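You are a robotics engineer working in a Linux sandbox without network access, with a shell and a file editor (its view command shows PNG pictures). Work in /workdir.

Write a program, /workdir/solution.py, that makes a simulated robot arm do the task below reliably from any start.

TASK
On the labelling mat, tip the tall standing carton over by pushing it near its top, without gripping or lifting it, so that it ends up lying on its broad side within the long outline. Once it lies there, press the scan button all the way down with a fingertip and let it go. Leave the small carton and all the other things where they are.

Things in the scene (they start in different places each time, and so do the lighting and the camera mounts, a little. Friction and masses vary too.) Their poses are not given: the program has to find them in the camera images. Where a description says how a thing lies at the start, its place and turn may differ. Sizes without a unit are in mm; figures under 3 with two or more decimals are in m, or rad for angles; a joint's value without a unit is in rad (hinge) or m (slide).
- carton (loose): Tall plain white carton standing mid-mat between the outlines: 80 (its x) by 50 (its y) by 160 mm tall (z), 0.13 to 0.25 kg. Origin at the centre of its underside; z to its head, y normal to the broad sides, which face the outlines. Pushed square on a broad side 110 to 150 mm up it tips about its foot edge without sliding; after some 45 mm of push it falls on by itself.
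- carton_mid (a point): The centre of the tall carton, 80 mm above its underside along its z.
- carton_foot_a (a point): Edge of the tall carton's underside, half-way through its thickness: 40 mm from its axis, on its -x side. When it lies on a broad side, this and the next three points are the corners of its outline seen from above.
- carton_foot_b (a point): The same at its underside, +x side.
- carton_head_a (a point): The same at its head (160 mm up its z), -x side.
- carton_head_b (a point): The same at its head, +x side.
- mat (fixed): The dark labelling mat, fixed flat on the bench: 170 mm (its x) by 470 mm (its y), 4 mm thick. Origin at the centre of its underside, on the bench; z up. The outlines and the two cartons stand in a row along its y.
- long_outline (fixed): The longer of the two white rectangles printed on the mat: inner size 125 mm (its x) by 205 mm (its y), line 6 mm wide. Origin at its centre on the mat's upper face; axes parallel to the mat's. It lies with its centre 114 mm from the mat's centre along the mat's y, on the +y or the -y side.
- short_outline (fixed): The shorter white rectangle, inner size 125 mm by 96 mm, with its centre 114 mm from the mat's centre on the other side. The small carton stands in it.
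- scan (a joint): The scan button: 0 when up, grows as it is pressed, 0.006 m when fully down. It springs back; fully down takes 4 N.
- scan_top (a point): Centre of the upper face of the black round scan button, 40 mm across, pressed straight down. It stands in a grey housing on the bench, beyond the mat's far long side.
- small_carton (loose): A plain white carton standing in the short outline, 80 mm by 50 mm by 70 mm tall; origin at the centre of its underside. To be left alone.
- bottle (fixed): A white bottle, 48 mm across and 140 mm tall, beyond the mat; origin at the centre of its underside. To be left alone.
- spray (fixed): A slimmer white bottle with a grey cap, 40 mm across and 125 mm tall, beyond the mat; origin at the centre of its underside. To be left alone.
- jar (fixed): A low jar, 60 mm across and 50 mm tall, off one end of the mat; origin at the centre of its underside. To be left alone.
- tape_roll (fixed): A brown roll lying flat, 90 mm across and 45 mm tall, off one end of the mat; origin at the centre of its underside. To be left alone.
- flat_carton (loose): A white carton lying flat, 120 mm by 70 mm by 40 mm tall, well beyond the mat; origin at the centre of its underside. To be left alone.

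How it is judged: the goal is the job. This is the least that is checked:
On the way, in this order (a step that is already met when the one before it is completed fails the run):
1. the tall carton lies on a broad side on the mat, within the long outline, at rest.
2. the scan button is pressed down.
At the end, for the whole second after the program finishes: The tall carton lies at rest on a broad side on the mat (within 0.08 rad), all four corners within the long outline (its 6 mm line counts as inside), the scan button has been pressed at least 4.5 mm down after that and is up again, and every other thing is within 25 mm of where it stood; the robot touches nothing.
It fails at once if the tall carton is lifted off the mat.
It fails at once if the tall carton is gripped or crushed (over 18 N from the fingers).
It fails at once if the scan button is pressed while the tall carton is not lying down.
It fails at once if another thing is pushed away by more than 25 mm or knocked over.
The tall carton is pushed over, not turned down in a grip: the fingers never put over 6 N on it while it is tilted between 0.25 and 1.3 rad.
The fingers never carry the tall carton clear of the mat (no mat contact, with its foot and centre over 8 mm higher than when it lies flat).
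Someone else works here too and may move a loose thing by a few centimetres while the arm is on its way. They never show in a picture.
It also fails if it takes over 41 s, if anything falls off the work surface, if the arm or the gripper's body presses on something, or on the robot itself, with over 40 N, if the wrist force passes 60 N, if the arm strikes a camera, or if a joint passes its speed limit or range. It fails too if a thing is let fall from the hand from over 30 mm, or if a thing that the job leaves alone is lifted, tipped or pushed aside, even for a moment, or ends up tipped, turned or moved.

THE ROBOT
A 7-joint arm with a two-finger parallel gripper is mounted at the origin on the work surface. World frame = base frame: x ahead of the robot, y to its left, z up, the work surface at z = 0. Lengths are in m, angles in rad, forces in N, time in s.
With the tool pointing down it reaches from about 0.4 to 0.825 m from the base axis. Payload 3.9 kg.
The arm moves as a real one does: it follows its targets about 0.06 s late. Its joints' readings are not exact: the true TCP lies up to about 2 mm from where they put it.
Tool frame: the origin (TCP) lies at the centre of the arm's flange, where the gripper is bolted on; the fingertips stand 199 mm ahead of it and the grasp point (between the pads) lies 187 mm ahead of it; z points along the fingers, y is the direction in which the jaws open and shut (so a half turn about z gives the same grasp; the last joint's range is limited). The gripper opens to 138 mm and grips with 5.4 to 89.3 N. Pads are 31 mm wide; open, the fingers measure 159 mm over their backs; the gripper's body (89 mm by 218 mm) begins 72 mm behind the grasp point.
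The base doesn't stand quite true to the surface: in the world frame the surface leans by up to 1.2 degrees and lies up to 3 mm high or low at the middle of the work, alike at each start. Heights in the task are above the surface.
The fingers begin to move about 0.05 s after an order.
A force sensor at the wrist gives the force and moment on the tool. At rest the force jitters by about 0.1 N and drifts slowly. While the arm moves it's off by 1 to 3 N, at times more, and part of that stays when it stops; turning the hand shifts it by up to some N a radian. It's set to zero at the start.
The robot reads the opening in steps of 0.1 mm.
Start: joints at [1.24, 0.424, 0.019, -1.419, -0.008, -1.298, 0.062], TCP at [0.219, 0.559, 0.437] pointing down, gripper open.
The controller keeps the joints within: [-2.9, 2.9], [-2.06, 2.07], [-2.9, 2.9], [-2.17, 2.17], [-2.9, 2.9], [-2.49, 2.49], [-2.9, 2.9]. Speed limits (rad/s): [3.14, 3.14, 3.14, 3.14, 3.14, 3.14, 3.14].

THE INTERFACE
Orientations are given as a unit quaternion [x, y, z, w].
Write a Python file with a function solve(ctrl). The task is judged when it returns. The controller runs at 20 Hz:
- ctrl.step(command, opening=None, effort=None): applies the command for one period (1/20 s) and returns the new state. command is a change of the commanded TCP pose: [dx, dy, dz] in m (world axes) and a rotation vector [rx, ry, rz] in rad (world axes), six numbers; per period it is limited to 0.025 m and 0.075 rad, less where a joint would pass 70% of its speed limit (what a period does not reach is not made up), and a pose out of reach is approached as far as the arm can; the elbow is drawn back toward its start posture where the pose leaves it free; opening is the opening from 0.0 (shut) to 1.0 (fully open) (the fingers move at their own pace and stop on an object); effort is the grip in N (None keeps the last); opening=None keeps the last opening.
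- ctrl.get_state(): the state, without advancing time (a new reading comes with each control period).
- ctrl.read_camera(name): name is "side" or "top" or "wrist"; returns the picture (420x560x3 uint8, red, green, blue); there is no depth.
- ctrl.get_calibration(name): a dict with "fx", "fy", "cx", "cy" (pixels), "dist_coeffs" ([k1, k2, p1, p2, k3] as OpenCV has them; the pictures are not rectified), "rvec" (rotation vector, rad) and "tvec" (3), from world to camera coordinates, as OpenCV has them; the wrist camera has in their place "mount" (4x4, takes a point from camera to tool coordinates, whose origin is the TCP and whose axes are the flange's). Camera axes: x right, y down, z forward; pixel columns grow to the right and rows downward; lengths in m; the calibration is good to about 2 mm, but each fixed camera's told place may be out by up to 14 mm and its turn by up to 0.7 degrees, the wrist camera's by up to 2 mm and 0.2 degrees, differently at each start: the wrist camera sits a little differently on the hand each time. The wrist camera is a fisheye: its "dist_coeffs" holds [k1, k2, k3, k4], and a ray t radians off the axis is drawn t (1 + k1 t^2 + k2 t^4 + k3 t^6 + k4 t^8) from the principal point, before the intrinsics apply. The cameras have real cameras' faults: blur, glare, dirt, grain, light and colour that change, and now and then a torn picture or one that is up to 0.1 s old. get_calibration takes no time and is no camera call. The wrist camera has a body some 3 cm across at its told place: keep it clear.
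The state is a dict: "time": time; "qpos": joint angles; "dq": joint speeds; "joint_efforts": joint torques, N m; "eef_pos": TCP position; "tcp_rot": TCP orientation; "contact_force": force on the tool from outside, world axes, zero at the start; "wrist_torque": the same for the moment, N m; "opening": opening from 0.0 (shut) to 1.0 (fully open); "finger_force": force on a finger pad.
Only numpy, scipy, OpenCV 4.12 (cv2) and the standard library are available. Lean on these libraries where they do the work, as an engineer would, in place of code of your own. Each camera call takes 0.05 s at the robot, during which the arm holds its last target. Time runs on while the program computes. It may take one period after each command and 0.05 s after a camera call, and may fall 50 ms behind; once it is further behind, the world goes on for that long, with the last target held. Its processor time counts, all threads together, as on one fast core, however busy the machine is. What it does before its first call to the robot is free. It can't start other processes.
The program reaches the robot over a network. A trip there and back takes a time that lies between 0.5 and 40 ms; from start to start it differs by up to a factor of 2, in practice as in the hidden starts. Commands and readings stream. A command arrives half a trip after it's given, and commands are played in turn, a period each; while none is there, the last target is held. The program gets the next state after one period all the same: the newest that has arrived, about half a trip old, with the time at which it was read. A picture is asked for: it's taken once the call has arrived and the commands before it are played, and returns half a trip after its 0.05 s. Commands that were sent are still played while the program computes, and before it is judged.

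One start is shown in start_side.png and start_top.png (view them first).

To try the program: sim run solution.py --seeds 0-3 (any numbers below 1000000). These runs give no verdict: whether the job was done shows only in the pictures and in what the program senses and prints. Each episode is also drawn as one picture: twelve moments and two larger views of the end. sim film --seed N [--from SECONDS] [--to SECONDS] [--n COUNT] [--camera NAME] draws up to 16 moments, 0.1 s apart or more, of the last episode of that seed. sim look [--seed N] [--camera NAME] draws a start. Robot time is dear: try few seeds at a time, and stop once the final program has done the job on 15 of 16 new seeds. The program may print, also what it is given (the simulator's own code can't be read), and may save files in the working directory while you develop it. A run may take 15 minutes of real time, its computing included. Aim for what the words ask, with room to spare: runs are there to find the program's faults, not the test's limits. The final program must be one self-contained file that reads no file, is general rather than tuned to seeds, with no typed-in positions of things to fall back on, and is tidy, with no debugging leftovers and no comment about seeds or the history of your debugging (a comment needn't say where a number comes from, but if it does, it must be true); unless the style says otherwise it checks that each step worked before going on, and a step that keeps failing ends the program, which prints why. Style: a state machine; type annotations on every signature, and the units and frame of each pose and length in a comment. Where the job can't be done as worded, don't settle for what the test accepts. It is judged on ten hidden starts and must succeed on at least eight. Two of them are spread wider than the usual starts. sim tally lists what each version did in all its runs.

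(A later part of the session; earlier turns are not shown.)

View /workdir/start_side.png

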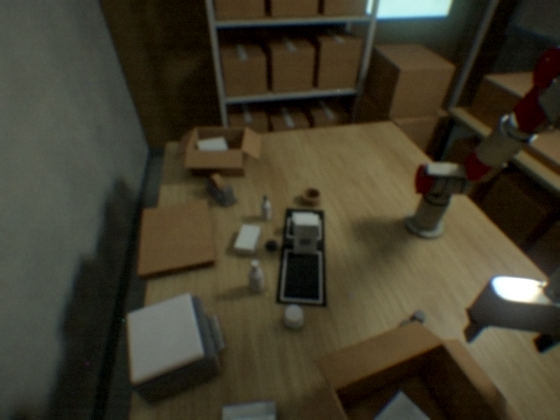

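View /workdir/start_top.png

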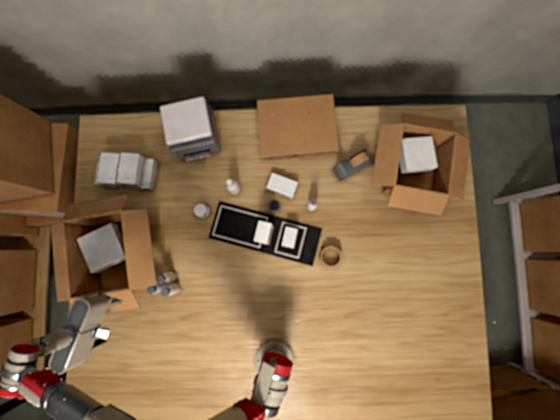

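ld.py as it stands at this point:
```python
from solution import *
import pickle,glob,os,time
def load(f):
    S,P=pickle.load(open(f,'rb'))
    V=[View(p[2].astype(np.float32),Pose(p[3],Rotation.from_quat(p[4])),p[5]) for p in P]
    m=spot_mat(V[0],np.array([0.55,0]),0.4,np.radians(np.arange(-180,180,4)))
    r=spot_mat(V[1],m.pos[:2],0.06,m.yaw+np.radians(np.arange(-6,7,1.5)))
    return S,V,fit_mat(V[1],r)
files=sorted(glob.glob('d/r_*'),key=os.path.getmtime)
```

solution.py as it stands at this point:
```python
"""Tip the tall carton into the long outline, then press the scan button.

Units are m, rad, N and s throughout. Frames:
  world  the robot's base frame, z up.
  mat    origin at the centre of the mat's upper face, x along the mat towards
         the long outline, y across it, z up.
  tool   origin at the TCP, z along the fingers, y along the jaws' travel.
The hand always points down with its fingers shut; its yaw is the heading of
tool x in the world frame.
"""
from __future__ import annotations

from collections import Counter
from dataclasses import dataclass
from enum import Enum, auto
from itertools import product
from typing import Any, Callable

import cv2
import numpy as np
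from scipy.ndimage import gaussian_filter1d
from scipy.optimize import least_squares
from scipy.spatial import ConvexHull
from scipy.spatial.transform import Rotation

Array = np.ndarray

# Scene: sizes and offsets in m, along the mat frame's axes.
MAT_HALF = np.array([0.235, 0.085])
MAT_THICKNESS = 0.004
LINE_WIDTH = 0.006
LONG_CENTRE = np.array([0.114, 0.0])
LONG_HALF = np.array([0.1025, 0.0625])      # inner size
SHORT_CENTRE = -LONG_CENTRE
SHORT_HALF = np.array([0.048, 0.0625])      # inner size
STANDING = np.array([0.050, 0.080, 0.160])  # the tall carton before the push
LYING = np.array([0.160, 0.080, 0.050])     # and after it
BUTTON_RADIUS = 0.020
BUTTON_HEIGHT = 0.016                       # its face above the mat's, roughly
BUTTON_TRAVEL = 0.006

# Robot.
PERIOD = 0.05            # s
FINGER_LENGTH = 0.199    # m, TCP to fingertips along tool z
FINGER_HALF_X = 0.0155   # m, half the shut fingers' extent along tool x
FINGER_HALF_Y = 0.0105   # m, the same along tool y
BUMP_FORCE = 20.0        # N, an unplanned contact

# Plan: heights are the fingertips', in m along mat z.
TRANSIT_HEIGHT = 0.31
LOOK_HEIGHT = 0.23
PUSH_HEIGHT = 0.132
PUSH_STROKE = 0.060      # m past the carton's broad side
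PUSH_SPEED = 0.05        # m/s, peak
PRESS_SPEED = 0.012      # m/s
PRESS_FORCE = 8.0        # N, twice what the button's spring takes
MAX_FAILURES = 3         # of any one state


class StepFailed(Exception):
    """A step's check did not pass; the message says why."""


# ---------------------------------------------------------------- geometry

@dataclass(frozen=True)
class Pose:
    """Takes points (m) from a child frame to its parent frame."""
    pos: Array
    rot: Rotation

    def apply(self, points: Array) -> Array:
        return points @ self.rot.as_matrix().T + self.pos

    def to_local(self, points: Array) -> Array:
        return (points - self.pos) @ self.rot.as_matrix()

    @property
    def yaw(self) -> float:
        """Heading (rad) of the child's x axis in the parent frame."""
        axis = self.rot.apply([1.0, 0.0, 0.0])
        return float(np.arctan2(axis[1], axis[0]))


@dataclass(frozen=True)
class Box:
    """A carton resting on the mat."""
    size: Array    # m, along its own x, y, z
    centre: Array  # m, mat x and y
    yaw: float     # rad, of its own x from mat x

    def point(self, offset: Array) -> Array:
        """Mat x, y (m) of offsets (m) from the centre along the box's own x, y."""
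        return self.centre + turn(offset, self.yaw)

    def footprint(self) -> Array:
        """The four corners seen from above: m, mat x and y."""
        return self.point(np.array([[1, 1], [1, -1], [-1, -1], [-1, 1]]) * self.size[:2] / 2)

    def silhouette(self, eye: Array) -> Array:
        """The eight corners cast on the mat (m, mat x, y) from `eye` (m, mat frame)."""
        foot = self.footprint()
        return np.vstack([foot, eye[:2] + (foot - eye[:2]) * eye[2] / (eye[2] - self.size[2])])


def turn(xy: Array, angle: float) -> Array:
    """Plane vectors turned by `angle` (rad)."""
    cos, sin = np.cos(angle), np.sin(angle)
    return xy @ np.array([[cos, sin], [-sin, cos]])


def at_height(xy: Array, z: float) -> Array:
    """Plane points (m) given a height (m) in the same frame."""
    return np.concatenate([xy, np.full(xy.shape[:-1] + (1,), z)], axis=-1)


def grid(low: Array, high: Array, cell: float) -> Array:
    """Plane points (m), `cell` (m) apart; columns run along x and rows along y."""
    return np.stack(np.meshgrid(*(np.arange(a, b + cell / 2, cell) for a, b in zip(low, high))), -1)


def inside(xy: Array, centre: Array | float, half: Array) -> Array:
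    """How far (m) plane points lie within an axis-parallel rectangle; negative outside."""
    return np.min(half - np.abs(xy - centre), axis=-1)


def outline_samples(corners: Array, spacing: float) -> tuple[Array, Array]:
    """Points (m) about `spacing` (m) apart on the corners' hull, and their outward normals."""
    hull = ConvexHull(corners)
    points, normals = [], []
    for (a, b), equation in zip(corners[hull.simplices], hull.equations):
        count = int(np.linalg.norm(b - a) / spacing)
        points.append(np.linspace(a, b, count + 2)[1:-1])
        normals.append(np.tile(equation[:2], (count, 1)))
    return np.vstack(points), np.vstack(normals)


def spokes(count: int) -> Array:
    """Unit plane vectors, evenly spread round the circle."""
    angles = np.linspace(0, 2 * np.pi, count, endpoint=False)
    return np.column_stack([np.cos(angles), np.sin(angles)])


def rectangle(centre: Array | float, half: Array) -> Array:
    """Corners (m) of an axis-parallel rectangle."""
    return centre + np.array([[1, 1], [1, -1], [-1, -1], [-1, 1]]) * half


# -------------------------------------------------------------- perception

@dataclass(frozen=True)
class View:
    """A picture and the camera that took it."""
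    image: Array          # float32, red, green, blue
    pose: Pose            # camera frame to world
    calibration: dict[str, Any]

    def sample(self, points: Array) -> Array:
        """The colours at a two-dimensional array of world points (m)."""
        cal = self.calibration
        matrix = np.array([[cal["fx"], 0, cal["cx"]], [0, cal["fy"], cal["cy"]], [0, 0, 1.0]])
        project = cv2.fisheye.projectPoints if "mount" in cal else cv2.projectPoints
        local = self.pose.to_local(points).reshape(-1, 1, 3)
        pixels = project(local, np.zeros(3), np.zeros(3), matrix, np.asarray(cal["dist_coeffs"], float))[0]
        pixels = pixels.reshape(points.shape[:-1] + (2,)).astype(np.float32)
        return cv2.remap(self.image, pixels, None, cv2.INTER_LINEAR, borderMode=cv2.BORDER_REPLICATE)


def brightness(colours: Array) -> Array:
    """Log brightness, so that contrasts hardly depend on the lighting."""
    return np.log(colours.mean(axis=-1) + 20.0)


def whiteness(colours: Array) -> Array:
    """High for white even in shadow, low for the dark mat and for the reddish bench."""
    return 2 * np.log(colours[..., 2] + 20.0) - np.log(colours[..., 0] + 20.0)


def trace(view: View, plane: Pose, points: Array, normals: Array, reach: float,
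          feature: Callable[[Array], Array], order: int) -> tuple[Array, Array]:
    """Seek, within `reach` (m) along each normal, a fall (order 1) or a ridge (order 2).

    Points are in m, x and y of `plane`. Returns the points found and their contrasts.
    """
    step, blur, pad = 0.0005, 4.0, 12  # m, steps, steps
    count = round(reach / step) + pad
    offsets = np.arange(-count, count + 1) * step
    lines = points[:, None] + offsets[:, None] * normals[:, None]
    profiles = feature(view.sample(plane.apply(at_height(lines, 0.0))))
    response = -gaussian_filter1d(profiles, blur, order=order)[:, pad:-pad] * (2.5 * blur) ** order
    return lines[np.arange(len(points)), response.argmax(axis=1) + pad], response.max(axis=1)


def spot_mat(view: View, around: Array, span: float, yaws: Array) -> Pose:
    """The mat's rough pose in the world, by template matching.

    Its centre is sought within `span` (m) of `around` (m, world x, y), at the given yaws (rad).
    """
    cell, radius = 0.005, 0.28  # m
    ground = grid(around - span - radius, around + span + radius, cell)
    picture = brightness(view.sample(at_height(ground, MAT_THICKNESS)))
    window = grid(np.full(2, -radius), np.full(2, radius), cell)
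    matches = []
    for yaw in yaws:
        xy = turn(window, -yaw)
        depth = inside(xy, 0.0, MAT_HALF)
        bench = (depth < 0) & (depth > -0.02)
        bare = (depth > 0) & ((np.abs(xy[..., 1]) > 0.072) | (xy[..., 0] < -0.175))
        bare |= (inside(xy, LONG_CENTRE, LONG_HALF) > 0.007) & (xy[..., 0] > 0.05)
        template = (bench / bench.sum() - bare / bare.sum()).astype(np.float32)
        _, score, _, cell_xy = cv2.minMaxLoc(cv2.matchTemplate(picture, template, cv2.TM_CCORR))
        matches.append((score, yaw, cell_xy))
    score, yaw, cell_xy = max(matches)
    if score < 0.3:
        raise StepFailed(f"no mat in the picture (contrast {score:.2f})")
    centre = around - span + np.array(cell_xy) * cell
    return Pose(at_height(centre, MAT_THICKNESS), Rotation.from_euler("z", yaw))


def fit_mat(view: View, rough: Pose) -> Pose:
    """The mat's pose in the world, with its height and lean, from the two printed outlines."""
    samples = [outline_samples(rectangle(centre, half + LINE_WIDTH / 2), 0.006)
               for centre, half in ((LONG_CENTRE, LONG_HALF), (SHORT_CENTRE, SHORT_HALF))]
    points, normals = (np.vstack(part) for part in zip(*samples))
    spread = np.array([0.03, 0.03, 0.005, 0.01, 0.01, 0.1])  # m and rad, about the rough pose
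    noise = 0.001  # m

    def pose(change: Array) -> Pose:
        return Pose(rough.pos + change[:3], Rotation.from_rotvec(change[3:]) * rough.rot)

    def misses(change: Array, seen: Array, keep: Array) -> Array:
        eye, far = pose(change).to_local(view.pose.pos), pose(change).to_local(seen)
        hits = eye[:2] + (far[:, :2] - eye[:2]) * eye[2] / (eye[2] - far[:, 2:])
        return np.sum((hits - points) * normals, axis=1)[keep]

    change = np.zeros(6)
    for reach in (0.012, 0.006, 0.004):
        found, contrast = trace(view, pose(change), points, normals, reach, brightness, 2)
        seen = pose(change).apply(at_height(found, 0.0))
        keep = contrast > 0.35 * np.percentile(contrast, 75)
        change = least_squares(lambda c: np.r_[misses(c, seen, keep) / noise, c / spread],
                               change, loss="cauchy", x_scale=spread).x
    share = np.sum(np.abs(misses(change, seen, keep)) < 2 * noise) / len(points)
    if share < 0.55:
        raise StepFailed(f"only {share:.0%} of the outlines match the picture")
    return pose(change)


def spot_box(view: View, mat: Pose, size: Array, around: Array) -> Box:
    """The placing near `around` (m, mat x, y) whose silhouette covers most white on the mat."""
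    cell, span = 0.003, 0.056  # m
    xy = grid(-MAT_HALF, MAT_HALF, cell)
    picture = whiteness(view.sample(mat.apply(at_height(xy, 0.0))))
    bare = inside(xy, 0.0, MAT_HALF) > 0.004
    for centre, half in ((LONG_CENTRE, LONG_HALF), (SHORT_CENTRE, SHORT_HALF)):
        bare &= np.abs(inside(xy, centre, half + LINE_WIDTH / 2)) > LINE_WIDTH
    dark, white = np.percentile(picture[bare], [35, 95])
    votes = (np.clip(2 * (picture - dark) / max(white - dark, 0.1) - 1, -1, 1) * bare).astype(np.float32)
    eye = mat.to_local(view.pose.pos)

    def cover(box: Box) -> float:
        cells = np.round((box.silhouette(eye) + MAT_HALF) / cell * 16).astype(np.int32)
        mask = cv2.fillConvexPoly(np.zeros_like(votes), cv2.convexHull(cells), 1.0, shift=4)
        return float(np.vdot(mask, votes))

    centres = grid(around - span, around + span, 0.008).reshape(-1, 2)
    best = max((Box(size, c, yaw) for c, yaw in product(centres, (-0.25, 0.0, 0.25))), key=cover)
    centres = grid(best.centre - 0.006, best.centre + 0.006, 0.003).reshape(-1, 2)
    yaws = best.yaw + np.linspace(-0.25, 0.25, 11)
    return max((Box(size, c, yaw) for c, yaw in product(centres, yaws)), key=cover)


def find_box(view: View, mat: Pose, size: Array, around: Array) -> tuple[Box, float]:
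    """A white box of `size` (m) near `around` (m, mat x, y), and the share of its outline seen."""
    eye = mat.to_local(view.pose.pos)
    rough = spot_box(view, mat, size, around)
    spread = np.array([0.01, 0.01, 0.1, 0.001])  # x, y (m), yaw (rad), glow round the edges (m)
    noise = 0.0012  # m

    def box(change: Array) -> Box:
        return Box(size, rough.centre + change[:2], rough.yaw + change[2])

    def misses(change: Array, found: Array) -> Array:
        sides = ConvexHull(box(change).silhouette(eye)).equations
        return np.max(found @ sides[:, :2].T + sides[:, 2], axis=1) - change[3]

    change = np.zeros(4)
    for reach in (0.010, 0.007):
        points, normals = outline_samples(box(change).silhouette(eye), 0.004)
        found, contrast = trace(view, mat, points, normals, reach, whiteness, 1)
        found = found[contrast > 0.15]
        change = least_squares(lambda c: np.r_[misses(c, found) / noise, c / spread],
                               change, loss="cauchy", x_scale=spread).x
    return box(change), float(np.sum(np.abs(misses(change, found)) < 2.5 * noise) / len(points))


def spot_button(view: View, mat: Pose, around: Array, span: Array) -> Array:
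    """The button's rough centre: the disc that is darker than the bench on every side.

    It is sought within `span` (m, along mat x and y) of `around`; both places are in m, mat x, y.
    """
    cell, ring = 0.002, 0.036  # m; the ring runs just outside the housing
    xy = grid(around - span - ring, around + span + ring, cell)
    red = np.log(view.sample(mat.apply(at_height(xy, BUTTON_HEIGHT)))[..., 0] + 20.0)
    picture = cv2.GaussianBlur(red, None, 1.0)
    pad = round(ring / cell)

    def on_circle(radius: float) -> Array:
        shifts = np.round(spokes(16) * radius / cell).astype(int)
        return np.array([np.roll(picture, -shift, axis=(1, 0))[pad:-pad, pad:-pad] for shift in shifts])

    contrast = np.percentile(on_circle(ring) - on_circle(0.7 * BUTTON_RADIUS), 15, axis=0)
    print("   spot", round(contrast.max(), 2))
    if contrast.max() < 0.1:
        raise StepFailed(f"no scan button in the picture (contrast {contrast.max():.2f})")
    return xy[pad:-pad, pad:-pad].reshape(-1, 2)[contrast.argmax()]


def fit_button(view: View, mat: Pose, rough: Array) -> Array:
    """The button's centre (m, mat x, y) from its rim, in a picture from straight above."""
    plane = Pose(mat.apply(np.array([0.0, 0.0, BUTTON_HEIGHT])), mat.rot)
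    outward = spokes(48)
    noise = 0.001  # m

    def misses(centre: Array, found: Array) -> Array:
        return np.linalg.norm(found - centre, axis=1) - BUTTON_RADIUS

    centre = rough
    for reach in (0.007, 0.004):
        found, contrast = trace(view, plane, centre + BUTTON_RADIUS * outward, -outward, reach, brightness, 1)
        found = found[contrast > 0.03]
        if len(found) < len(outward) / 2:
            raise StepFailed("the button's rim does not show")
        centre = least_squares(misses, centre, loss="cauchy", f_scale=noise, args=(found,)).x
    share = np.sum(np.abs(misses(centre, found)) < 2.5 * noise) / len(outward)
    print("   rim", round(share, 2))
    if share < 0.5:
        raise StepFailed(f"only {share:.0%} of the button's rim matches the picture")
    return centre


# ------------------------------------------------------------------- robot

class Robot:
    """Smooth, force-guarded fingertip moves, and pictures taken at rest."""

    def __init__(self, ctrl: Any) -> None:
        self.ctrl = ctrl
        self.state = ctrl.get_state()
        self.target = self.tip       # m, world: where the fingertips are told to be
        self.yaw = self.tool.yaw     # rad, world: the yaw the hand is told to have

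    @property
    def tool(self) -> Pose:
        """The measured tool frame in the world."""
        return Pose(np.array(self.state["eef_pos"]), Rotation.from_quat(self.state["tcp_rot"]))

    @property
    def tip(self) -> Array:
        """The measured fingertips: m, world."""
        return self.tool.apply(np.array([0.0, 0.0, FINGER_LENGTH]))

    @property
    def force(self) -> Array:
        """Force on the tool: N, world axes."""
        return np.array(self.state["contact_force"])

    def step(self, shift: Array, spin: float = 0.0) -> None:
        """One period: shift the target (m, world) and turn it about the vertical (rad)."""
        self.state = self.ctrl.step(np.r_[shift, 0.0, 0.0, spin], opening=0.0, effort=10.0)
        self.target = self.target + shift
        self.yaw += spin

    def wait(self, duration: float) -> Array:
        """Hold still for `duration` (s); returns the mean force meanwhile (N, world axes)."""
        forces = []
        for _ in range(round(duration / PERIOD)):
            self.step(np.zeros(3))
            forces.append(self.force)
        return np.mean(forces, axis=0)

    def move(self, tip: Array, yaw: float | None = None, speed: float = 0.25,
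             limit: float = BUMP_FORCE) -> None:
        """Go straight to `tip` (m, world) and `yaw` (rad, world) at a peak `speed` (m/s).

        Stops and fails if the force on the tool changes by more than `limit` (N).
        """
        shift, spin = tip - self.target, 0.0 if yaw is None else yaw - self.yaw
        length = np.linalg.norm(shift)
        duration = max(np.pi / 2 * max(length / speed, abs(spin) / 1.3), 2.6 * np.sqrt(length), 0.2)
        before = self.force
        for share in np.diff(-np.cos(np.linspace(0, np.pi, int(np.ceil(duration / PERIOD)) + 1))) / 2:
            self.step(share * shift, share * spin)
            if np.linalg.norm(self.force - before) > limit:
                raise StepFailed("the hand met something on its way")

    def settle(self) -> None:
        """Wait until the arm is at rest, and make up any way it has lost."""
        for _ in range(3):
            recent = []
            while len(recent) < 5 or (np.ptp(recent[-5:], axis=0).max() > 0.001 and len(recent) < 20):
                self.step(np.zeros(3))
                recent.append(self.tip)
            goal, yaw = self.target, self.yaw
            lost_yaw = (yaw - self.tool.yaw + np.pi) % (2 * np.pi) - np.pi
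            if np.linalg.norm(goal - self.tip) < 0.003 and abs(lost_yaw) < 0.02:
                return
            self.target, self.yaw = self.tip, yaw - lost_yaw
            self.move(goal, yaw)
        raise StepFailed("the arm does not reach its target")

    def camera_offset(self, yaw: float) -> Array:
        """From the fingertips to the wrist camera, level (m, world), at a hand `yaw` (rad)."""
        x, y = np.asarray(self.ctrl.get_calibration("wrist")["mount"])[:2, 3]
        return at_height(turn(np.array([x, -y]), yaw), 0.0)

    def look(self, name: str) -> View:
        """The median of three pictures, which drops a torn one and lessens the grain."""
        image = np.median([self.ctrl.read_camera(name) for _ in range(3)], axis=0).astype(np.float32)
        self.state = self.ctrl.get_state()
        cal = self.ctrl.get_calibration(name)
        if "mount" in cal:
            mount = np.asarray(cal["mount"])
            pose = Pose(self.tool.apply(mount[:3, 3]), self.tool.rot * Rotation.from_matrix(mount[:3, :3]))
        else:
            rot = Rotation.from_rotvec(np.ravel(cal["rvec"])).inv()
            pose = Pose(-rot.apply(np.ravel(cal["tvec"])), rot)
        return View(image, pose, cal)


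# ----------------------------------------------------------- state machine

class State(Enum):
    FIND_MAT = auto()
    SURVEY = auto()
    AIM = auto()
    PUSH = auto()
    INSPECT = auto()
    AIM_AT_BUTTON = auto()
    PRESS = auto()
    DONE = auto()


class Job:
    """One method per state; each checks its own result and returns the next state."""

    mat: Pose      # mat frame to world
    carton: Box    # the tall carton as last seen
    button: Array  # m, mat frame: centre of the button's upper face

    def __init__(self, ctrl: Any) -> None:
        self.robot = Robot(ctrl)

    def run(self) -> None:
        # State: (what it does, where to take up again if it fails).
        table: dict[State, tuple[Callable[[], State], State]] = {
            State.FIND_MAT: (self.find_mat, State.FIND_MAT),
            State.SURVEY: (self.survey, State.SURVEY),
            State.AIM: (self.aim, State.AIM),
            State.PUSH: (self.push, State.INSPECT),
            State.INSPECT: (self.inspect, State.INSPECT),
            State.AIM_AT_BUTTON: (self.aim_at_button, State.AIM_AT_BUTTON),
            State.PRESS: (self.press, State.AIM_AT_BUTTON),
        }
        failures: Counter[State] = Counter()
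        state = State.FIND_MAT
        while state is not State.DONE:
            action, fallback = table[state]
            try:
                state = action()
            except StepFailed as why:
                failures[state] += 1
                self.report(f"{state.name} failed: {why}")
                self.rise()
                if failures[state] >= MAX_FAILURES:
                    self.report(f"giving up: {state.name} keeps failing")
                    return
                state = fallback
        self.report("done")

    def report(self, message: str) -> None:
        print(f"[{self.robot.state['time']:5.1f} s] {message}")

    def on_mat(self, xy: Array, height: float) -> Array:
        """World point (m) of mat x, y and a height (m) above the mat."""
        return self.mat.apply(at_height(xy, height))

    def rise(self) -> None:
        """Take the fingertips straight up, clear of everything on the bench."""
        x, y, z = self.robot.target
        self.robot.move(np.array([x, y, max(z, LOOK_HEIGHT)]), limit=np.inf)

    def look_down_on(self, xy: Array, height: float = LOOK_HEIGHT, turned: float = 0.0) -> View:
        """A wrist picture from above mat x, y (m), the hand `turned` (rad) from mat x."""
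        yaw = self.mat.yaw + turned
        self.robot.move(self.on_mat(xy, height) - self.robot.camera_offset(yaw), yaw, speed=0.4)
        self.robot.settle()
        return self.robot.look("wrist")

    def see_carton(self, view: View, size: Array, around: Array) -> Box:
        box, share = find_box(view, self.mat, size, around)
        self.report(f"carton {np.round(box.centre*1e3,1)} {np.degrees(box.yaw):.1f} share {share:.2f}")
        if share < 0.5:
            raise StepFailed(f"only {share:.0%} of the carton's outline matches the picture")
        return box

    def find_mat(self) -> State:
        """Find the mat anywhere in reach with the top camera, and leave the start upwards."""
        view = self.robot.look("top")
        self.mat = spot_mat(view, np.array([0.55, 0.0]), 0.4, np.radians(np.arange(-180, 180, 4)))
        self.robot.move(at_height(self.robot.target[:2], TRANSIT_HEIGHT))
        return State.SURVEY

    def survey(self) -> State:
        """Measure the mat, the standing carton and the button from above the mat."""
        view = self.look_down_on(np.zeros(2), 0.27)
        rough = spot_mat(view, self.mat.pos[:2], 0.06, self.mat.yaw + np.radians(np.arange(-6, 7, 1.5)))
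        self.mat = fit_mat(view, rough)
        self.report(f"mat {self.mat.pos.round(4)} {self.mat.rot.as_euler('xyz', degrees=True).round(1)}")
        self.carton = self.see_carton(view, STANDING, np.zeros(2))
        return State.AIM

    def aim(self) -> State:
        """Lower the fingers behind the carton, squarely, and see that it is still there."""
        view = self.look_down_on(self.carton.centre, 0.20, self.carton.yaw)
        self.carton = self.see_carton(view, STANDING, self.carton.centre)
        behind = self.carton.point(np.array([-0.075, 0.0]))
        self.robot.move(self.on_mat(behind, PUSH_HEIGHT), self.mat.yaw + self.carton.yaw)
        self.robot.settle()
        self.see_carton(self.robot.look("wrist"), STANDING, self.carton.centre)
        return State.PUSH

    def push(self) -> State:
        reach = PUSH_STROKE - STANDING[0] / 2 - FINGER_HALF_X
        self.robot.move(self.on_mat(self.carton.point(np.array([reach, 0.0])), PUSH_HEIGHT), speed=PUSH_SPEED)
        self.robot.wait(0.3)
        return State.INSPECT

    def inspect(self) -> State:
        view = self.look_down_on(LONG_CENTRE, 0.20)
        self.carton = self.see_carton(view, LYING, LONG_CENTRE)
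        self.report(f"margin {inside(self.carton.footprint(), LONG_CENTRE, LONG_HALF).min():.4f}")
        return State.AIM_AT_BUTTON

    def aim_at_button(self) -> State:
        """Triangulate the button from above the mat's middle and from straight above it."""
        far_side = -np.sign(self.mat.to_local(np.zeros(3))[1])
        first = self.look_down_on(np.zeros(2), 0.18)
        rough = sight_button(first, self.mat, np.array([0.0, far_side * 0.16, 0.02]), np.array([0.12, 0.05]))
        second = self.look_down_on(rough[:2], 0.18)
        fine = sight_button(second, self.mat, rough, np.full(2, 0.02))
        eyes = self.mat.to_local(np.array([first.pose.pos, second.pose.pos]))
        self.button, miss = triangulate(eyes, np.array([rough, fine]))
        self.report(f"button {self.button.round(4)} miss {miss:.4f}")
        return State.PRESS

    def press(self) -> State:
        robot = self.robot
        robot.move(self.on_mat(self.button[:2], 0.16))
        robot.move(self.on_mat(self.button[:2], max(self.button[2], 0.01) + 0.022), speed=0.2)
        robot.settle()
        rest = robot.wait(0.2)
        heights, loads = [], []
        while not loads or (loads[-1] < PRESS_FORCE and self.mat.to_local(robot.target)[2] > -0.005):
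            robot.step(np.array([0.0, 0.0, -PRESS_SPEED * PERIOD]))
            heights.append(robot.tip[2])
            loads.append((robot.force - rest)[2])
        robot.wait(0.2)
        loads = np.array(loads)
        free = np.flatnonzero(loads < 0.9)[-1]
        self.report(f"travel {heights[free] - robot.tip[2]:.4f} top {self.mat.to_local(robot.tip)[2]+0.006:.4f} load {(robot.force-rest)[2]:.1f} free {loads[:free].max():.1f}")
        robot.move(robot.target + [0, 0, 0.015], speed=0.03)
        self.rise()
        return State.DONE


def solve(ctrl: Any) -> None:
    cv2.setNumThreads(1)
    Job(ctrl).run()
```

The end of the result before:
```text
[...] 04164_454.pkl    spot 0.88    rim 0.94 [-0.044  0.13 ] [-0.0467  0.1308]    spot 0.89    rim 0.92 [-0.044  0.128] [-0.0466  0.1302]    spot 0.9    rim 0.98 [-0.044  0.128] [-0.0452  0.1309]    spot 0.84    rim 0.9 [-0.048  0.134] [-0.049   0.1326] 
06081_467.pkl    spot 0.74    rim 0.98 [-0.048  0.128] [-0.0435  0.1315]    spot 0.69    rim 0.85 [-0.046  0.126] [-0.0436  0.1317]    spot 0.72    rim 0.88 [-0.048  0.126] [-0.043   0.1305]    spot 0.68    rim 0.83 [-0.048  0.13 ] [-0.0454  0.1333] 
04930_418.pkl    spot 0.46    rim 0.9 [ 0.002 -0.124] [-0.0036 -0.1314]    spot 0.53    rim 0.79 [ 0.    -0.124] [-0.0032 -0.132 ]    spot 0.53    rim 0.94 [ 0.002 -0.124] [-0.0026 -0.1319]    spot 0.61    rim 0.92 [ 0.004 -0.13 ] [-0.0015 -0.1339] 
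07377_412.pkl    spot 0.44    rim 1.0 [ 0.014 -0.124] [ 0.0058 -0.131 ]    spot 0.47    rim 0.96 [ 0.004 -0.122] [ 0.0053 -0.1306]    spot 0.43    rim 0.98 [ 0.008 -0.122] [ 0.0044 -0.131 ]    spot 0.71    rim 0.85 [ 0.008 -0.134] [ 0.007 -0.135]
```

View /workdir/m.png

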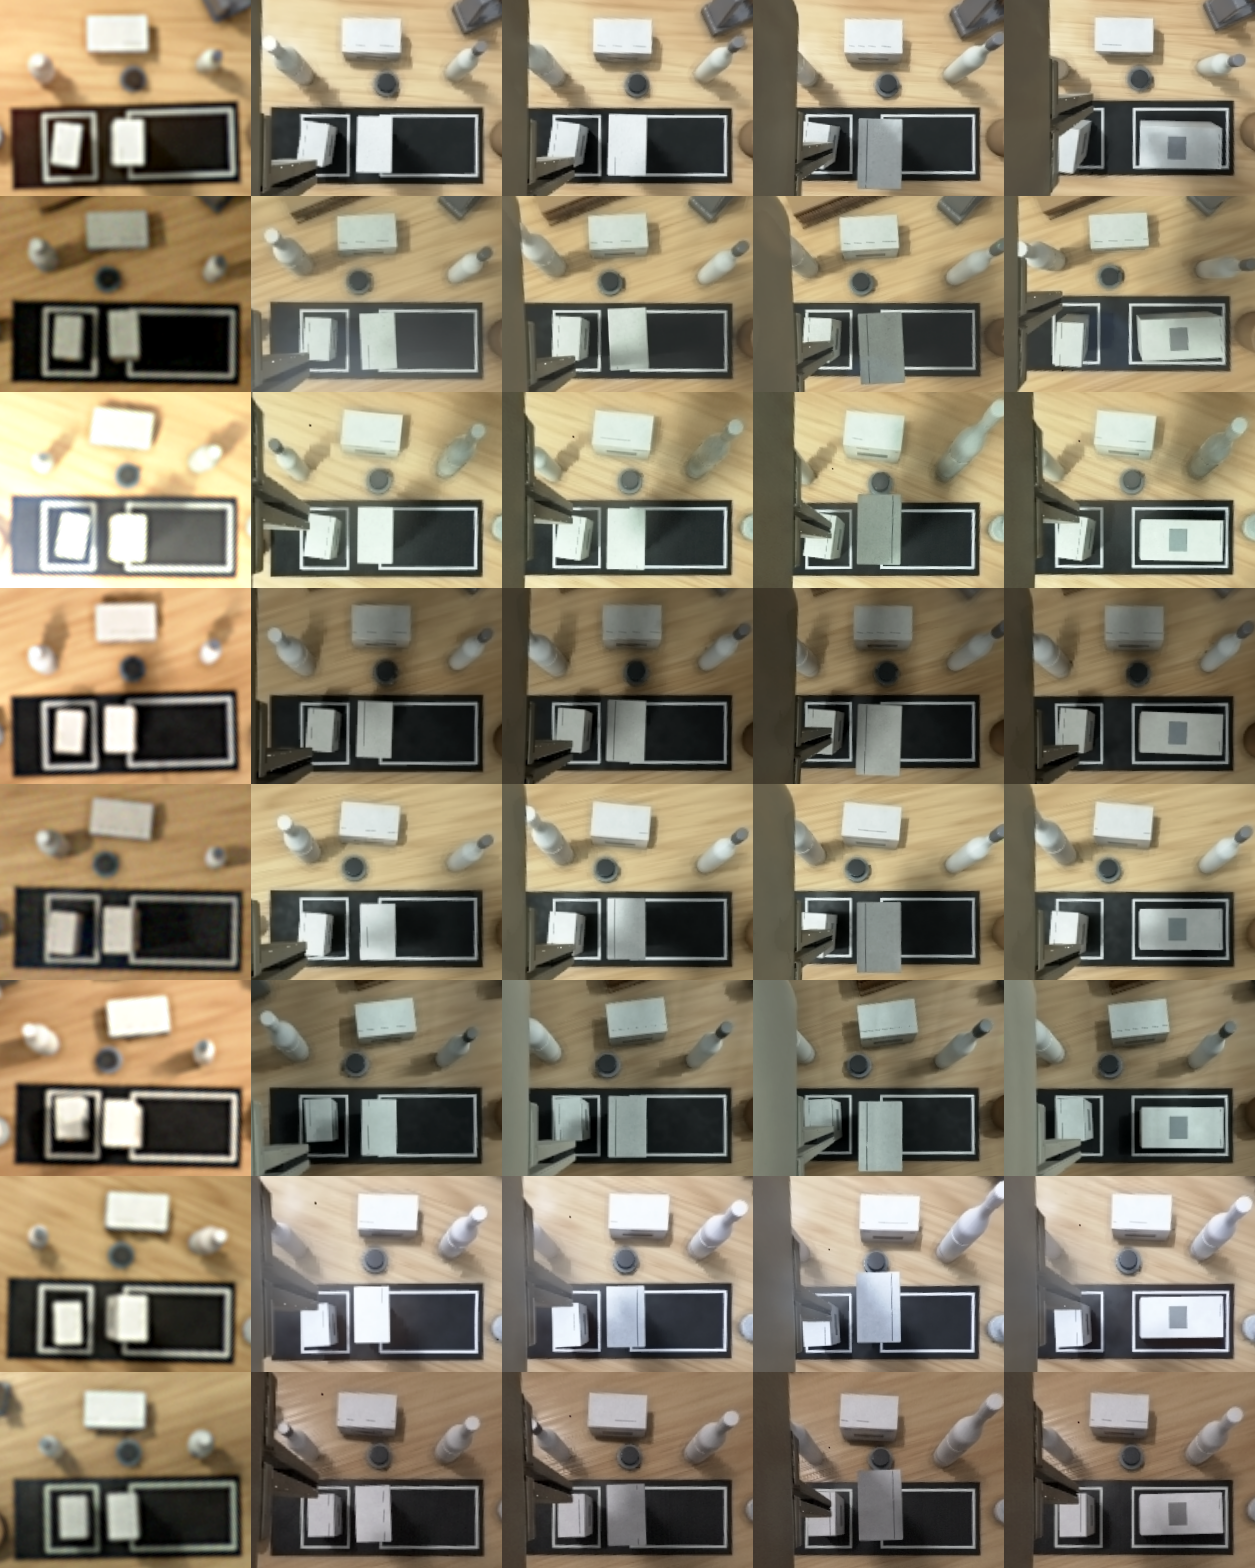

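```bash
cd /workdir; cat > t4.py <<'E'
from ld import *
np.set_printoptions(precision=2,suppress=True,linewidth=170)
for f in files:
    S,V,m=load(f); q=np.array([s['qpos'] for c,s in S]); ff=np.array([s['finger_force'] for c,s in S]); F=np.array([s['contact_force'] for c,s in S]); t=np.array([s['time'] for c,s in S])
    print(f,m.pos,round(np.degrees(m.yaw)),q.min(0),q.max(0),'F',np.linalg.norm(F[t<16],axis=1).max().round(1))
    print('   ff',t[(ff>0)&(t<16)][[0,-1]],ff[(ff>0)&(t<16)]); print('   ',ff[(t>17)&(ff>0)])
    y=np.radians(np.arange(-6,7,1.5))
    print('   flip',np.degrees(spot_mat(V[1],m.pos[:2],0.06,m.yaw+np.r_[y,y+np.pi]).yaw).round())
E
python3 t4.py
```

```text
d/r_06122_459.pkl [ 0.49 -0.13  0.01] -87 [-0.21  0.1  -0.53 -1.82 -0.02 -1.46  0.06] [ 1.24  0.71  0.04 -1.28  0.14 -0.89  1.45] F 4.2
   ff [10.34 11.14] [0.25 0.26 0.27 0.25 0.23 0.21 0.19 0.17 0.15 0.13 0.11 0.09 0.07 0.05 0.03 0.01 0.  ]
    [0.24 0.55 0.63 0.73 0.82 0.91 1.   1.1  1.19 1.28 1.38 1.47 1.56 1.66 1.75 1.84 3.48 3.44 4.08 5.04 4.94 4.96 5.04 5.03 5.   4.99 5.02 4.82 3.51 1.68 0.75]
   flip -87.0
d/r_07606_490.pkl [ 0.55 -0.04  0.01] -110 [-0.06  0.25 -0.47 -1.68 -0.04 -1.46  0.06] [ 1.24  0.78  0.07 -1.15  0.19 -0.97  2.01] F 3.0
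   ff [11.02 11.82] [0.35 0.23 0.22 0.2  0.18 0.17 0.15 0.14 0.12 0.11 0.09 0.08 0.06 0.05 0.03 0.02 0.  ]
    [0.53 0.58 0.68 0.77 0.86 0.95 1.05 1.14 1.23 1.33 1.42 1.51 1.61 1.7  1.79 1.89 2.62 3.98 4.32 4.22 4.44 4.46 4.3  4.31 4.4  4.38 4.2  3.37 1.76 0.96]
   flip -110.0
d/r_04277_423.pkl [0.49 0.04 0.01] 67 [-0.05  0.1  -0.36 -1.9  -0.01 -1.46 -1.26] [ 1.24  0.67  0.03 -1.28  0.08 -0.85  0.07] F 3.2
   ff [ 9.21 10.01] [0.59 0.28 0.26 0.25 0.23 0.21 0.19 0.18 0.16 0.14 0.12 0.1  0.08 0.06 0.05 0.03 0.01]
    [0.58 0.69 0.83 0.96 1.09 1.23 1.37 1.51 1.65 1.78 3.26 4.01 5.77 6.84 6.49 6.73 6.89 6.74 6.67 6.8  6.78 6.71 6.3  5.7  5.14 3.44 1.91 1.75 1.42 1.06 0.76]
   flip 67.0
d/r_08277_438.pkl [ 0.52 -0.01  0.01] -107 [-0.08  0.22 -0.48 -1.78 -0.02 -1.46  0.06] [ 1.24  0.71  0.04 -1.28  0.16 -0.89  2.04] F 3.3
   ff [10.82 11.62] [0.19 0.25 0.23 0.21 0.19 0.18 0.17 0.15 0.13 0.12 0.1  0.08 0.07 0.05 0.03 0.02 0.  ]
    [0.55 0.65 0.78 0.92 1.05 1.19 1.33 1.47 1.6  1.74 1.88 3.06 5.27 6.   5.78 6.03 6.04 5.85 5.89 6.01 5.97 5.9  5.55 5.   4.42 3.91 2.22 1.81 1.52 1.15 0.82 0.44]
   flip -107.0
d/r_04164_454.pkl [0.48 0.06 0.01] -102 [ 0.17  0.19 -0.45 -1.86 -0.01 -1.46  0.06] [ 1.24  0.69  0.03 -1.28  0.14 -0.87  2.11] F 4.1
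   ff [10.5  11.35] [0.09 0.28 0.26 0.23 0.22 0.2  0.19 0.17 0.15 0.14 0.12 0.1  0.08 0.07 0.05 0.03 0.02 0.  ]
    [0.59 0.7  0.84 0.97 1.1  1.24 1.38 1.52 1.65 1.79 3.48 3.91 5.63 6.68 6.21 6.27 6.55 6.5  6.35 6.42 6.48 6.42 5.95 5.28 4.96 3.44 1.89 1.74 1.39 1.04 0.73]
   flip -102.0
d/r_06081_467.pkl [0.56 0.08 0.01] -106 [ 0.13  0.31 -0.43 -1.68 -0.05 -1.46  0.06] [ 1.24  0.8   0.08 -1.1   0.18 -0.99  2.17] F 3.7
   ff [10.8  11.65] [0.07 0.28 0.28 0.26 0.23 0.21 0.2  0.18 0.16 0.14 0.12 0.1  0.08 0.07 0.05 0.03 0.01 0.  ]
    [0.55 0.6  0.72 0.86 0.99 1.13 1.27 1.41 1.54 1.68 1.82 4.16 4.11 4.81 6.05 5.98 5.92 5.98 6.02 5.98 5.95 5.98 5.99 5.72 5.21 4.7  4.6  4.26 2.72 1.85 1.66 1.31 0.92
 0.57]
   flip -106.0
d/r_04930_418.pkl [0.49 0.13 0.01] 68 [ 0.1   0.17 -0.27 -1.88 -0.01 -1.46 -1.12] [ 1.24  0.68  0.03 -1.28  0.07 -0.86  0.07] F 2.9
   ff [ 9.33 10.13] [0.18 0.21 0.19 0.18 0.17 0.15 0.14 0.13 0.11 0.1  0.09 0.07 0.06 0.05 0.03 0.02 0.01]
    [0.51 0.62 0.74 0.89 1.02 1.16 1.3  1.44 1.58 1.72 1.86 3.42 4.94 5.64 5.78 6.   5.89 5.75 5.84 5.88 5.81 5.82 5.39 4.66 4.47 2.89 1.86 1.64 1.26 0.92 0.57]
   flip 68.0
d/r_07377_412.pkl [ 0.48 -0.12  0.01] 106 [-0.25  0.07 -0.36 -1.85 -0.04 -1.46 -2.23] [ 1.24  0.72  0.06 -1.09  0.1  -0.97  0.07] F 4.2
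   ff [ 9.98 10.78] [0.24 0.22 0.2  0.19 0.18 0.16 0.15 0.13 0.12 0.1  0.09 0.07 0.06 0.04 0.03 0.02 0.  ]
    [0.   1.05 1.78 2.99 4.1  5.08 5.7  5.52 5.56 5.56 5.56 5.57 5.57 5.57 5.57 5.23 4.57]
   flip 106.0
```

```bash
cd /workdir; cat > ed.py <<'E'
import re
s=open('solution.py').read()
s=re.sub(r'    print\("   (spot|rim)".*\n','',s)
s=s.replace('''The hand always points down with its fingers shut; its yaw is the heading of
tool x in the world frame.
''','''The fingers stay shut all the time, so nothing can be gripped. The top camera
finds the mat roughly; everything else is measured with the wrist camera.
''')
s=s.replace("from dataclasses import dataclass\n","from dataclasses import dataclass, field, replace\n")
a=s.index('FINGER_HALF_X'); b=s.index('class StepFailed')
s=s[:a]+'''FINGER_HALF_X = 0.0155   # m, half the fingers' width along tool x
TOUCH_FORCE = 0.2        # N on a pad
BUMP_FORCE = 15.0        # N at the wrist: an unplanned contact
CREEP_SPEED = 0.012      # m/s

# Plan: heights are the fingertips', in m along mat z.
TRANSIT_HEIGHT = 0.31
SURVEY_HEIGHT = 0.27
CLEAR_HEIGHT = 0.19      # above the standing carton and the bottles
PUSH_HEIGHT = 0.132
NUDGE_HEIGHT = 0.030
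PUSH_GAP = 0.045         # m, fingers to carton before the push
PUSH_STROKE = 0.062      # m, from first touch
NUDGE_GAP = 0.012        # m, fingers to carton before a nudge
NUDGE_LEAN = 0.2         # rad, keeps the gripper's body off the bottles
PRESS_FORCE = 8.0        # N, twice what the button's spring takes
MAX_TRIES = 4            # of any one state


'''+s[b:]
s=s.replace("[35, 95]","[35, 90]")
s=s.replace("        return self.point(np.array([[1, 1], [1, -1], [-1, -1], [-1, 1]]) * self.size[:2] / 2)","        return self.point(rectangle(0.0, self.size[:2] / 2))")
s=s.replace('''def find_box(view: View, mat: Pose, size: Array, around: Array) -> tuple[Box, float]:
    """A white box of `size` (m) near `around` (m, mat x, y), and the share of its outline seen."""''','''def find_box(view: View, mat: Pose, size: Array, around: Array) -> Box | None:
    """The white box of `size` (m) near `around` (m, mat x, y); None if its edges do not show."""''')
s=s.replace('''    return box(change), float(np.sum(np.abs(misses(change, found)) < 2.5 * noise) / len(points))
''','''    share = np.sum(np.abs(misses(change, found)) < 2.5 * noise) / len(points)
    return box(change) if share > 0.55 else None
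''')
a=s.index('class Robot:')
s=s[:a]+'''@dataclass(frozen=True)
class Stance:
    """A pose of the hand, which points down unless it leans."""
    tip: Array  # m, world: between the fingertips
    yaw: float  # rad, heading of tool x in the world
    lean: Array = field(default_factory=lambda: np.zeros(3))  # rad, rotation vector, world axes

    @property
    def tool(self) -> Pose:
        """The tool frame in the world."""
        rot = Rotation.from_rotvec(self.lean) * Rotation.from_euler("xz", [np.pi, self.yaw])
        return Pose(self.tip - rot.apply([0.0, 0.0, FINGER_LENGTH]), rot)

    def towards(self, goal: Stance, share: float) -> Stance:
        return Stance(self.tip + share * (goal.tip - self.tip), self.yaw + share * (goal.yaw - self.yaw),
                      self.lean + share * (goal.lean - self.lean))

    def raised(self, height: float) -> Stance:
        """The same stance `height` (m, world z) higher."""
        return replace(self, tip=self.tip + [0.0, 0.0, height])


def difference(start: Pose, end: Pose) -> Array:
    """Shift (m) and rotation vector (rad), world axes, from one pose in the world to another."""
    return np.r_[end.pos - start.pos, (end.rot * start.rot.inv()).as_rotvec()]


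def ease(duration: float) -> Array:
    """Shares from 0 to 1, one per period, that start and end gently within `duration` (s)."""
    return (1 - np.cos(np.linspace(0, np.pi, int(np.ceil(duration / PERIOD)) + 1))) / 2


class Robot:
    """Smooth, force-guarded fingertip moves, and pictures taken at rest."""

    def __init__(self, ctrl: Any) -> None:
        self.ctrl = ctrl
        self.state = ctrl.get_state()
        self.stance = Stance(self.tip, self.tool.yaw)  # where the hand is told to be

    @property
    def tool(self) -> Pose:
        """The measured tool frame in the world."""
        return Pose(np.array(self.state["eef_pos"]), Rotation.from_quat(self.state["tcp_rot"]))

    @property
    def tip(self) -> Array:
        """The measured fingertips: m, world."""
        return self.tool.apply(np.array([0.0, 0.0, FINGER_LENGTH]))

    @property
    def force(self) -> Array:
        """Force on the tool: N, world axes."""
        return np.array(self.state["contact_force"])

    @property
    def touching(self) -> bool:
        return self.state["finger_force"] > TOUCH_FORCE

    def send(self, command: Array) -> None:
        """One period with the fingers shut; `command` is in m and rad, world axes."""
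        self.state = self.ctrl.step(command, opening=0.0, effort=10.0)

    def step(self, stance: Stance) -> None:
        self.send(difference(self.stance.tool, stance.tool))
        self.stance = stance

    def wait(self, duration: float) -> None:
        """Hold still for `duration` (s)."""
        for _ in range(round(duration / PERIOD)):
            self.step(self.stance)

    def move(self, goal: Stance, speed: float = 0.4, limit: float = BUMP_FORCE) -> float:
        """Go straight to `goal` at a peak `speed` (m/s); returns the most a pad felt (N).

        Stops and fails if the force on the tool changes by more than `limit` (N).
        """
        start, before, felt = self.stance, self.force, 0.0
        length = np.linalg.norm(goal.tip - start.tip)
        angle = abs(goal.yaw - start.yaw) + np.linalg.norm(goal.lean - start.lean)
        duration = max(np.pi / 2 * max(length / speed, angle / 1.4), 2.6 * np.sqrt(length), 0.2)
        for share in ease(duration)[1:]:
            self.step(start.towards(goal, share))
            felt = max(felt, self.state["finger_force"])
            if np.linalg.norm(self.force - before) > limit:
                raise StepFailed("the hand met something on its way")
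        return felt

    def creep(self, way: float, until: Callable[[], bool], awaited: str) -> float:
        """Creep along world z, `way` (m) at most; returns the fingertips' z (m, world) at `until`."""
        for _ in range(round(abs(way) / (CREEP_SPEED * PERIOD))):
            self.step(self.stance.raised(np.sign(way) * CREEP_SPEED * PERIOD))
            if until():
                return float(self.tip[2])
        raise StepFailed(f"did not feel {awaited}")

    def settle(self) -> None:
        """Wait until the arm is at rest, and make up any way it has lost."""
        for _ in range(3):
            recent: list[Array] = []
            while len(recent) < 5 or (np.ptp(recent[-5:], axis=0).max() > 0.001 and len(recent) < 20):
                self.step(self.stance)
                recent.append(self.tip)
            error = difference(self.tool, self.stance.tool)
            if np.linalg.norm(self.stance.tip - self.tip) < 0.003 and np.linalg.norm(error[3:]) < 0.02:
                return
            for share in np.diff(ease(0.25 + 2.6 * np.sqrt(np.linalg.norm(error[:3])))):
                self.send(share * error)
        raise StepFailed("the arm does not reach its target")

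    def camera_offset(self, yaw: float) -> Array:
        """From the fingertips to the wrist camera, level (m, world), at a hand `yaw` (rad)."""
        x, y = np.asarray(self.ctrl.get_calibration("wrist")["mount"])[:2, 3]
        return at_height(turn(np.array([x, -y]), yaw), 0.0)

    def look(self, name: str) -> View:
        """The median of three pictures, which drops a torn one and lessens the grain."""
        image = np.median([self.ctrl.read_camera(name) for _ in range(3)], axis=0).astype(np.float32)
        self.state = self.ctrl.get_state()
        cal = self.ctrl.get_calibration(name)
        if "mount" in cal:
            mount = np.asarray(cal["mount"])
            pose = Pose(self.tool.apply(mount[:3, 3]), self.tool.rot * Rotation.from_matrix(mount[:3, :3]))
        else:
            rot = Rotation.from_rotvec(np.ravel(cal["rvec"])).inv()
            pose = Pose(-rot.apply(np.ravel(cal["tvec"])), rot)
        return View(image, pose, cal)


# ----------------------------------------------------------- state machine

class State(Enum):
    FIND_MAT = auto()
    SURVEY = auto()
    LINE_UP = auto()
    PUSH = auto()
    INSPECT = auto()
    NUDGE = auto()
    FIND_BUTTON = auto()
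    PRESS = auto()
    DONE = auto()


class Job:
    """One method per state: it returns the next state, or raises StepFailed."""

    mat: Pose      # mat frame to world
    carton: Box    # the tall carton as last seen
    button: Array  # m, mat x and y of the button's centre

    def __init__(self, ctrl: Any) -> None:
        self.robot = Robot(ctrl)
        self.failures = 0

    def run(self) -> None:
        # For each state: what it does, and where to take up again if it fails.
        table: dict[State, tuple[Callable[[], State], State]] = {
            State.FIND_MAT: (self.find_mat, State.FIND_MAT),
            State.SURVEY: (self.survey, State.SURVEY),
            State.LINE_UP: (self.line_up, State.SURVEY),
            State.PUSH: (self.push, State.SURVEY),
            State.INSPECT: (self.inspect, State.SURVEY),
            State.NUDGE: (self.nudge, State.INSPECT),
            State.FIND_BUTTON: (self.find_button, State.FIND_BUTTON),
            State.PRESS: (self.press, State.FIND_BUTTON),
        }
        tries: Counter[State] = Counter()
        state, trouble = State.FIND_MAT, ""
        while state is not State.DONE:
            tries[state] += 1
            if tries[state] > MAX_TRIES:
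                self.report(f"giving up after {MAX_TRIES} tries of {state.name}: {trouble}")
                return
            action, fallback = table[state]
            try:
                state = action()
                if state is State.NUDGE:
                    trouble = "the carton does not lie within the long outline"
            except StepFailed as why:
                self.report(f"{state.name} failed: {why}")
                self.failures += 1
                self.rise()
                state, trouble = fallback, str(why)
        self.report("done")

    def report(self, message: str) -> None:
        print(f"[{self.robot.state['time']:4.1f} s] {message}")

    @property
    def far_side(self) -> float:
        """The sign of mat y on the side away from the robot."""
        return float(-np.sign(self.mat.to_local(np.zeros(3))[1]))

    def over(self, xy: Array, height: float, turned: float = 0.0) -> Stance:
        """Fingertips at mat x, y and `height` (m, mat frame), tool x `turned` (rad) from mat x."""
        return Stance(self.mat.apply(at_height(xy, height)), self.mat.yaw + turned)

    def rise(self) -> None:
        """Take the fingertips straight up, clear of the things on and round the mat."""
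        stance = self.robot.stance
        height = max(MAT_THICKNESS + CLEAR_HEIGHT - stance.tip[2], 0.0)
        self.robot.move(stance.raised(height), limit=np.inf)

    def look_down_on(self, xy: Array, height: float = CLEAR_HEIGHT) -> View:
        """A wrist picture from above mat x, y, with the fingertips at `height` (m, mat frame).

        Each failure lifts the camera a little, so that glare falls elsewhere.
        """
        stance = self.over(xy, height + 0.015 * min(self.failures, 4))
        self.robot.move(replace(stance, tip=stance.tip - self.robot.camera_offset(stance.yaw)))
        self.robot.settle()
        return self.robot.look("wrist")

    def find_mat(self) -> State:
        """Seek the mat all over the arm's reach with the top camera, then leave the start upwards."""
        view = self.robot.look("top")
        self.mat = spot_mat(view, np.array([0.55, 0.0]), 0.4, np.radians(np.arange(-180, 180, 4)))
        start = self.robot.stance
        self.robot.move(start.raised(TRANSIT_HEIGHT - start.tip[2]))
        return State.SURVEY

    def survey(self) -> State:
        """Measure the mat and the standing carton from above the mat's middle."""
        view = self.look_down_on(np.zeros(2), SURVEY_HEIGHT)
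        yaws = self.mat.yaw + np.radians(np.arange(-6, 7, 1.5))
        self.mat = fit_mat(view, spot_mat(view, self.mat.pos[:2], 0.06, np.r_[yaws, yaws + np.pi]))
        carton = find_box(view, self.mat, STANDING, np.zeros(2))
        if carton is None:
            self.report("no carton stands mid-mat; looking whether it lies")
            return State.INSPECT
        self.carton = carton
        self.report(f"the carton stands {carton}")
        return State.LINE_UP

    def line_up(self) -> State:
        """Lower the fingers squarely behind the carton, and check that nobody has moved it."""
        behind = self.carton.point(np.array([-STANDING[0] / 2 - PUSH_GAP - FINGER_HALF_X, 0.0]))
        self.robot.move(self.over(behind, PUSH_HEIGHT, self.carton.yaw))
        self.robot.settle()
        carton = find_box(self.robot.look("wrist"), self.mat, STANDING, self.carton.centre)
        if carton is None or np.abs(carton.footprint() - self.carton.footprint()).max() > 0.008:
            raise StepFailed("the carton is not where it stood")
        return State.PUSH

    def push(self) -> State:
        """Push the carton past its balance, so that it falls by itself."""
        end = self.carton.point(np.array([PUSH_STROKE - STANDING[0] / 2 - FINGER_HALF_X, 0.0]))
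        felt = self.robot.move(self.over(end, PUSH_HEIGHT, self.carton.yaw), speed=0.07, limit=6.0)
        if felt < TOUCH_FORCE / 4:
            raise StepFailed("the fingers did not feel the carton")
        self.robot.wait(0.2)
        self.report(f"pushed with at most {felt:.1f} N on a pad")
        return State.INSPECT

    def inspect(self) -> State:
        """Check that the carton lies on a broad side with its corners within the long outline."""
        carton = find_box(self.look_down_on(LONG_CENTRE), self.mat, LYING, LONG_CENTRE)
        if carton is None:
            raise StepFailed("no carton lies on a broad side at the long outline")
        self.carton = carton
        margin = inside(carton.footprint(), LONG_CENTRE, LONG_HALF).min()
        self.report(f"the carton lies {carton}, {margin * 1000:.0f} mm clear of the line")
        return State.FIND_BUTTON if margin > -LINE_WIDTH / 4 else State.NUDGE

    def nudge(self) -> State:
        """Slide the lying carton to the outline's middle, the way it sticks out most."""
        robot, carton = self.robot, self.carton
        axis = int(np.argmax(np.abs(carton.footprint() - LONG_CENTRE).max(axis=0) - LONG_HALF))
        way = turn(LONG_CENTRE - carton.centre, -carton.yaw)[axis]  # m, along the carton's own axis
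        ahead = np.copysign(1.0, way) * np.eye(2)[axis]
        touch = -LYING[axis] / 2 - FINGER_HALF_X

        def stance(along: float, height: float) -> Stance:
            """Fingertips `along` (m) the push from the carton's centre, at `height` (m, mat z)."""
            turned = carton.yaw + axis * self.far_side * np.pi / 2
            lean = self.mat.rot.apply([self.far_side * NUDGE_LEAN, 0.0, 0.0])
            return replace(self.over(carton.point(along * ahead), height, turned), lean=lean)

        robot.move(stance(touch - NUDGE_GAP, 0.11))
        robot.move(stance(touch - NUDGE_GAP, NUDGE_HEIGHT), speed=0.12)
        robot.move(stance(touch + abs(way), NUDGE_HEIGHT), speed=0.06, limit=10.0)
        robot.move(stance(touch + abs(way) - NUDGE_GAP, NUDGE_HEIGHT + 0.005))
        robot.move(robot.stance.raised(0.08))
        return State.INSPECT

    def find_button(self) -> State:
        """Spot the button beyond the mat's far side, then measure it from straight above."""
        view = self.look_down_on(np.array([0.0, self.far_side * MAT_HALF[1]]))
        beyond = np.array([0.0, self.far_side * (MAT_HALF[1] + 0.075)])
        rough = spot_button(view, self.mat, beyond, np.array([0.12, 0.05]))
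        view = self.look_down_on(rough)
        self.button = fit_button(view, self.mat, spot_button(view, self.mat, rough, np.full(2, 0.016)))
        return State.PRESS

    def press(self) -> State:
        """Press the button down to its stop and let it up again, checking both by feel."""
        robot = self.robot
        robot.move(self.over(self.button, CLEAR_HEIGHT - 0.03))
        robot.move(self.over(self.button, BUTTON_HEIGHT + 0.016), speed=0.2)
        robot.settle()
        rest = robot.force[2]
        top = robot.creep(-0.03, lambda: robot.touching or robot.force[2] > rest + 3.0, "the button")
        robot.creep(-2 * BUTTON_TRAVEL, lambda: robot.force[2] > rest + PRESS_FORCE, "the button's stop")
        robot.wait(0.2)
        bottom = robot.tip[2]
        free = robot.creep(3 * BUTTON_TRAVEL, lambda: not robot.touching, "the button let go")
        travels = f"went down {(top - bottom) * 1000:.1f} mm and came up {(free - bottom) * 1000:.1f} mm"
        if min(top, free) - bottom < BUTTON_TRAVEL - 0.001:
            raise StepFailed(f"the button only {travels}")
        self.report(f"the button {travels}")
        robot.move(robot.stance.raised(0.01))
        self.rise()
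        return State.DONE


def solve(ctrl: Any) -> None:
    cv2.setNumThreads(1)
    Job(ctrl).run()
'''
s=s.replace('''    def point(self, offset''','''    def __str__(self) -> str:
        x, y = self.centre * 1000
        return f"at ({x:.0f}, {y:.0f}) mm on the mat, turned {np.degrees(self.yaw):.0f} deg"

    def point(self, offset''')
open('solution.py','w').write(s)
E
python3 ed.py; python3 -c "import solution"
# recovery trial: after the fall, slide the carton out of the outline on purpose, then let the program cope
cat > hook.py <<'E'

_inspect=Job.inspect
def _insp(self):
    global LONG_CENTRE
    nxt=_inspect(self)
    if not hasattr(self,'spoiled'):
        self.spoiled=True
        keep=LONG_CENTRE; LONG_CENTRE=np.array(SPOIL)*[1,self.far_side]
        Job.nudge(self); LONG_CENTRE=keep; self.report('spoiled')
        return State.INSPECT
    return nxt
Job.inspect=_insp
E
for k in "a 0.101,0.036 14" "b 0.146,0.0 12"; do set -- $k; (cat solution.py; echo "SPOIL=[$2]"; cat hook.py rec.py) > dev_$1.py; sim run dev_$1.py --seeds $3; done
```

```text
seed 14: ran (39.91 s, 0.33 s of it while the program computed)
  peaks (forces smoothed over 0.04 s; joint_speed as a share of its limit): {'wrist_N': 13.59, 'joint_speed': 0.43}
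  printed:
    [ 6.2 s] the carton stands at (-1, -5) mm on the mat, turned -2 deg
    [11.0 s] pushed with at most 0.2 N on a pad
    [12.2 s] the carton lies at (101, -6) mm on the mat, turned -1 deg, 9 mm clear of the line
    [17.4 s] spoiled
    [20.4 s] the carton lies at (102, -35) mm on the mat, turned -1 deg, -14 mm clear of the line
    [28.3 s] the carton lies at (103, 2) mm on the mat, turned -1 deg, 11 mm clear of the line
    [37.2 s] the button went down 6.1 mm and came up 6.4 mm
    [38.6 s] done
    d/r_07377_734.pkl
seed 14 drawn, picture: /workdir/pics/film_11_14.png
1 run
seed 12: ran (37.67 s, 0.3 s of it while the program computed)
  peaks (forces smoothed over 0.04 s; joint_speed as a share of its limit): {'wrist_N': 10.98, 'joint_speed': 0.27}
  printed:
    [ 6.3 s] the carton stands at (-1, -4) mm on the mat, turned -1 deg
    [11.7 s] pushed with at most 0.3 N on a pad
    [12.9 s] the carton lies at (103, -2) mm on the mat, turned -0 deg, 11 mm clear of the line
    [17.3 s] spoiled
    [18.8 s] the carton lies at (146, -1) mm on the mat, turned 0 deg, -10 mm clear of the line
    [25.7 s] the carton lies at (115, -1) mm on the mat, turned -0 deg, 21 mm clear of the line
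    [35.0 s] the button went down 6.1 mm and came up 7.1 mm
    [36.4 s] done
    d/r_06081_689.pkl
seed 12 drawn, picture: /workdir/pics/film_12_12.png
1 run
```

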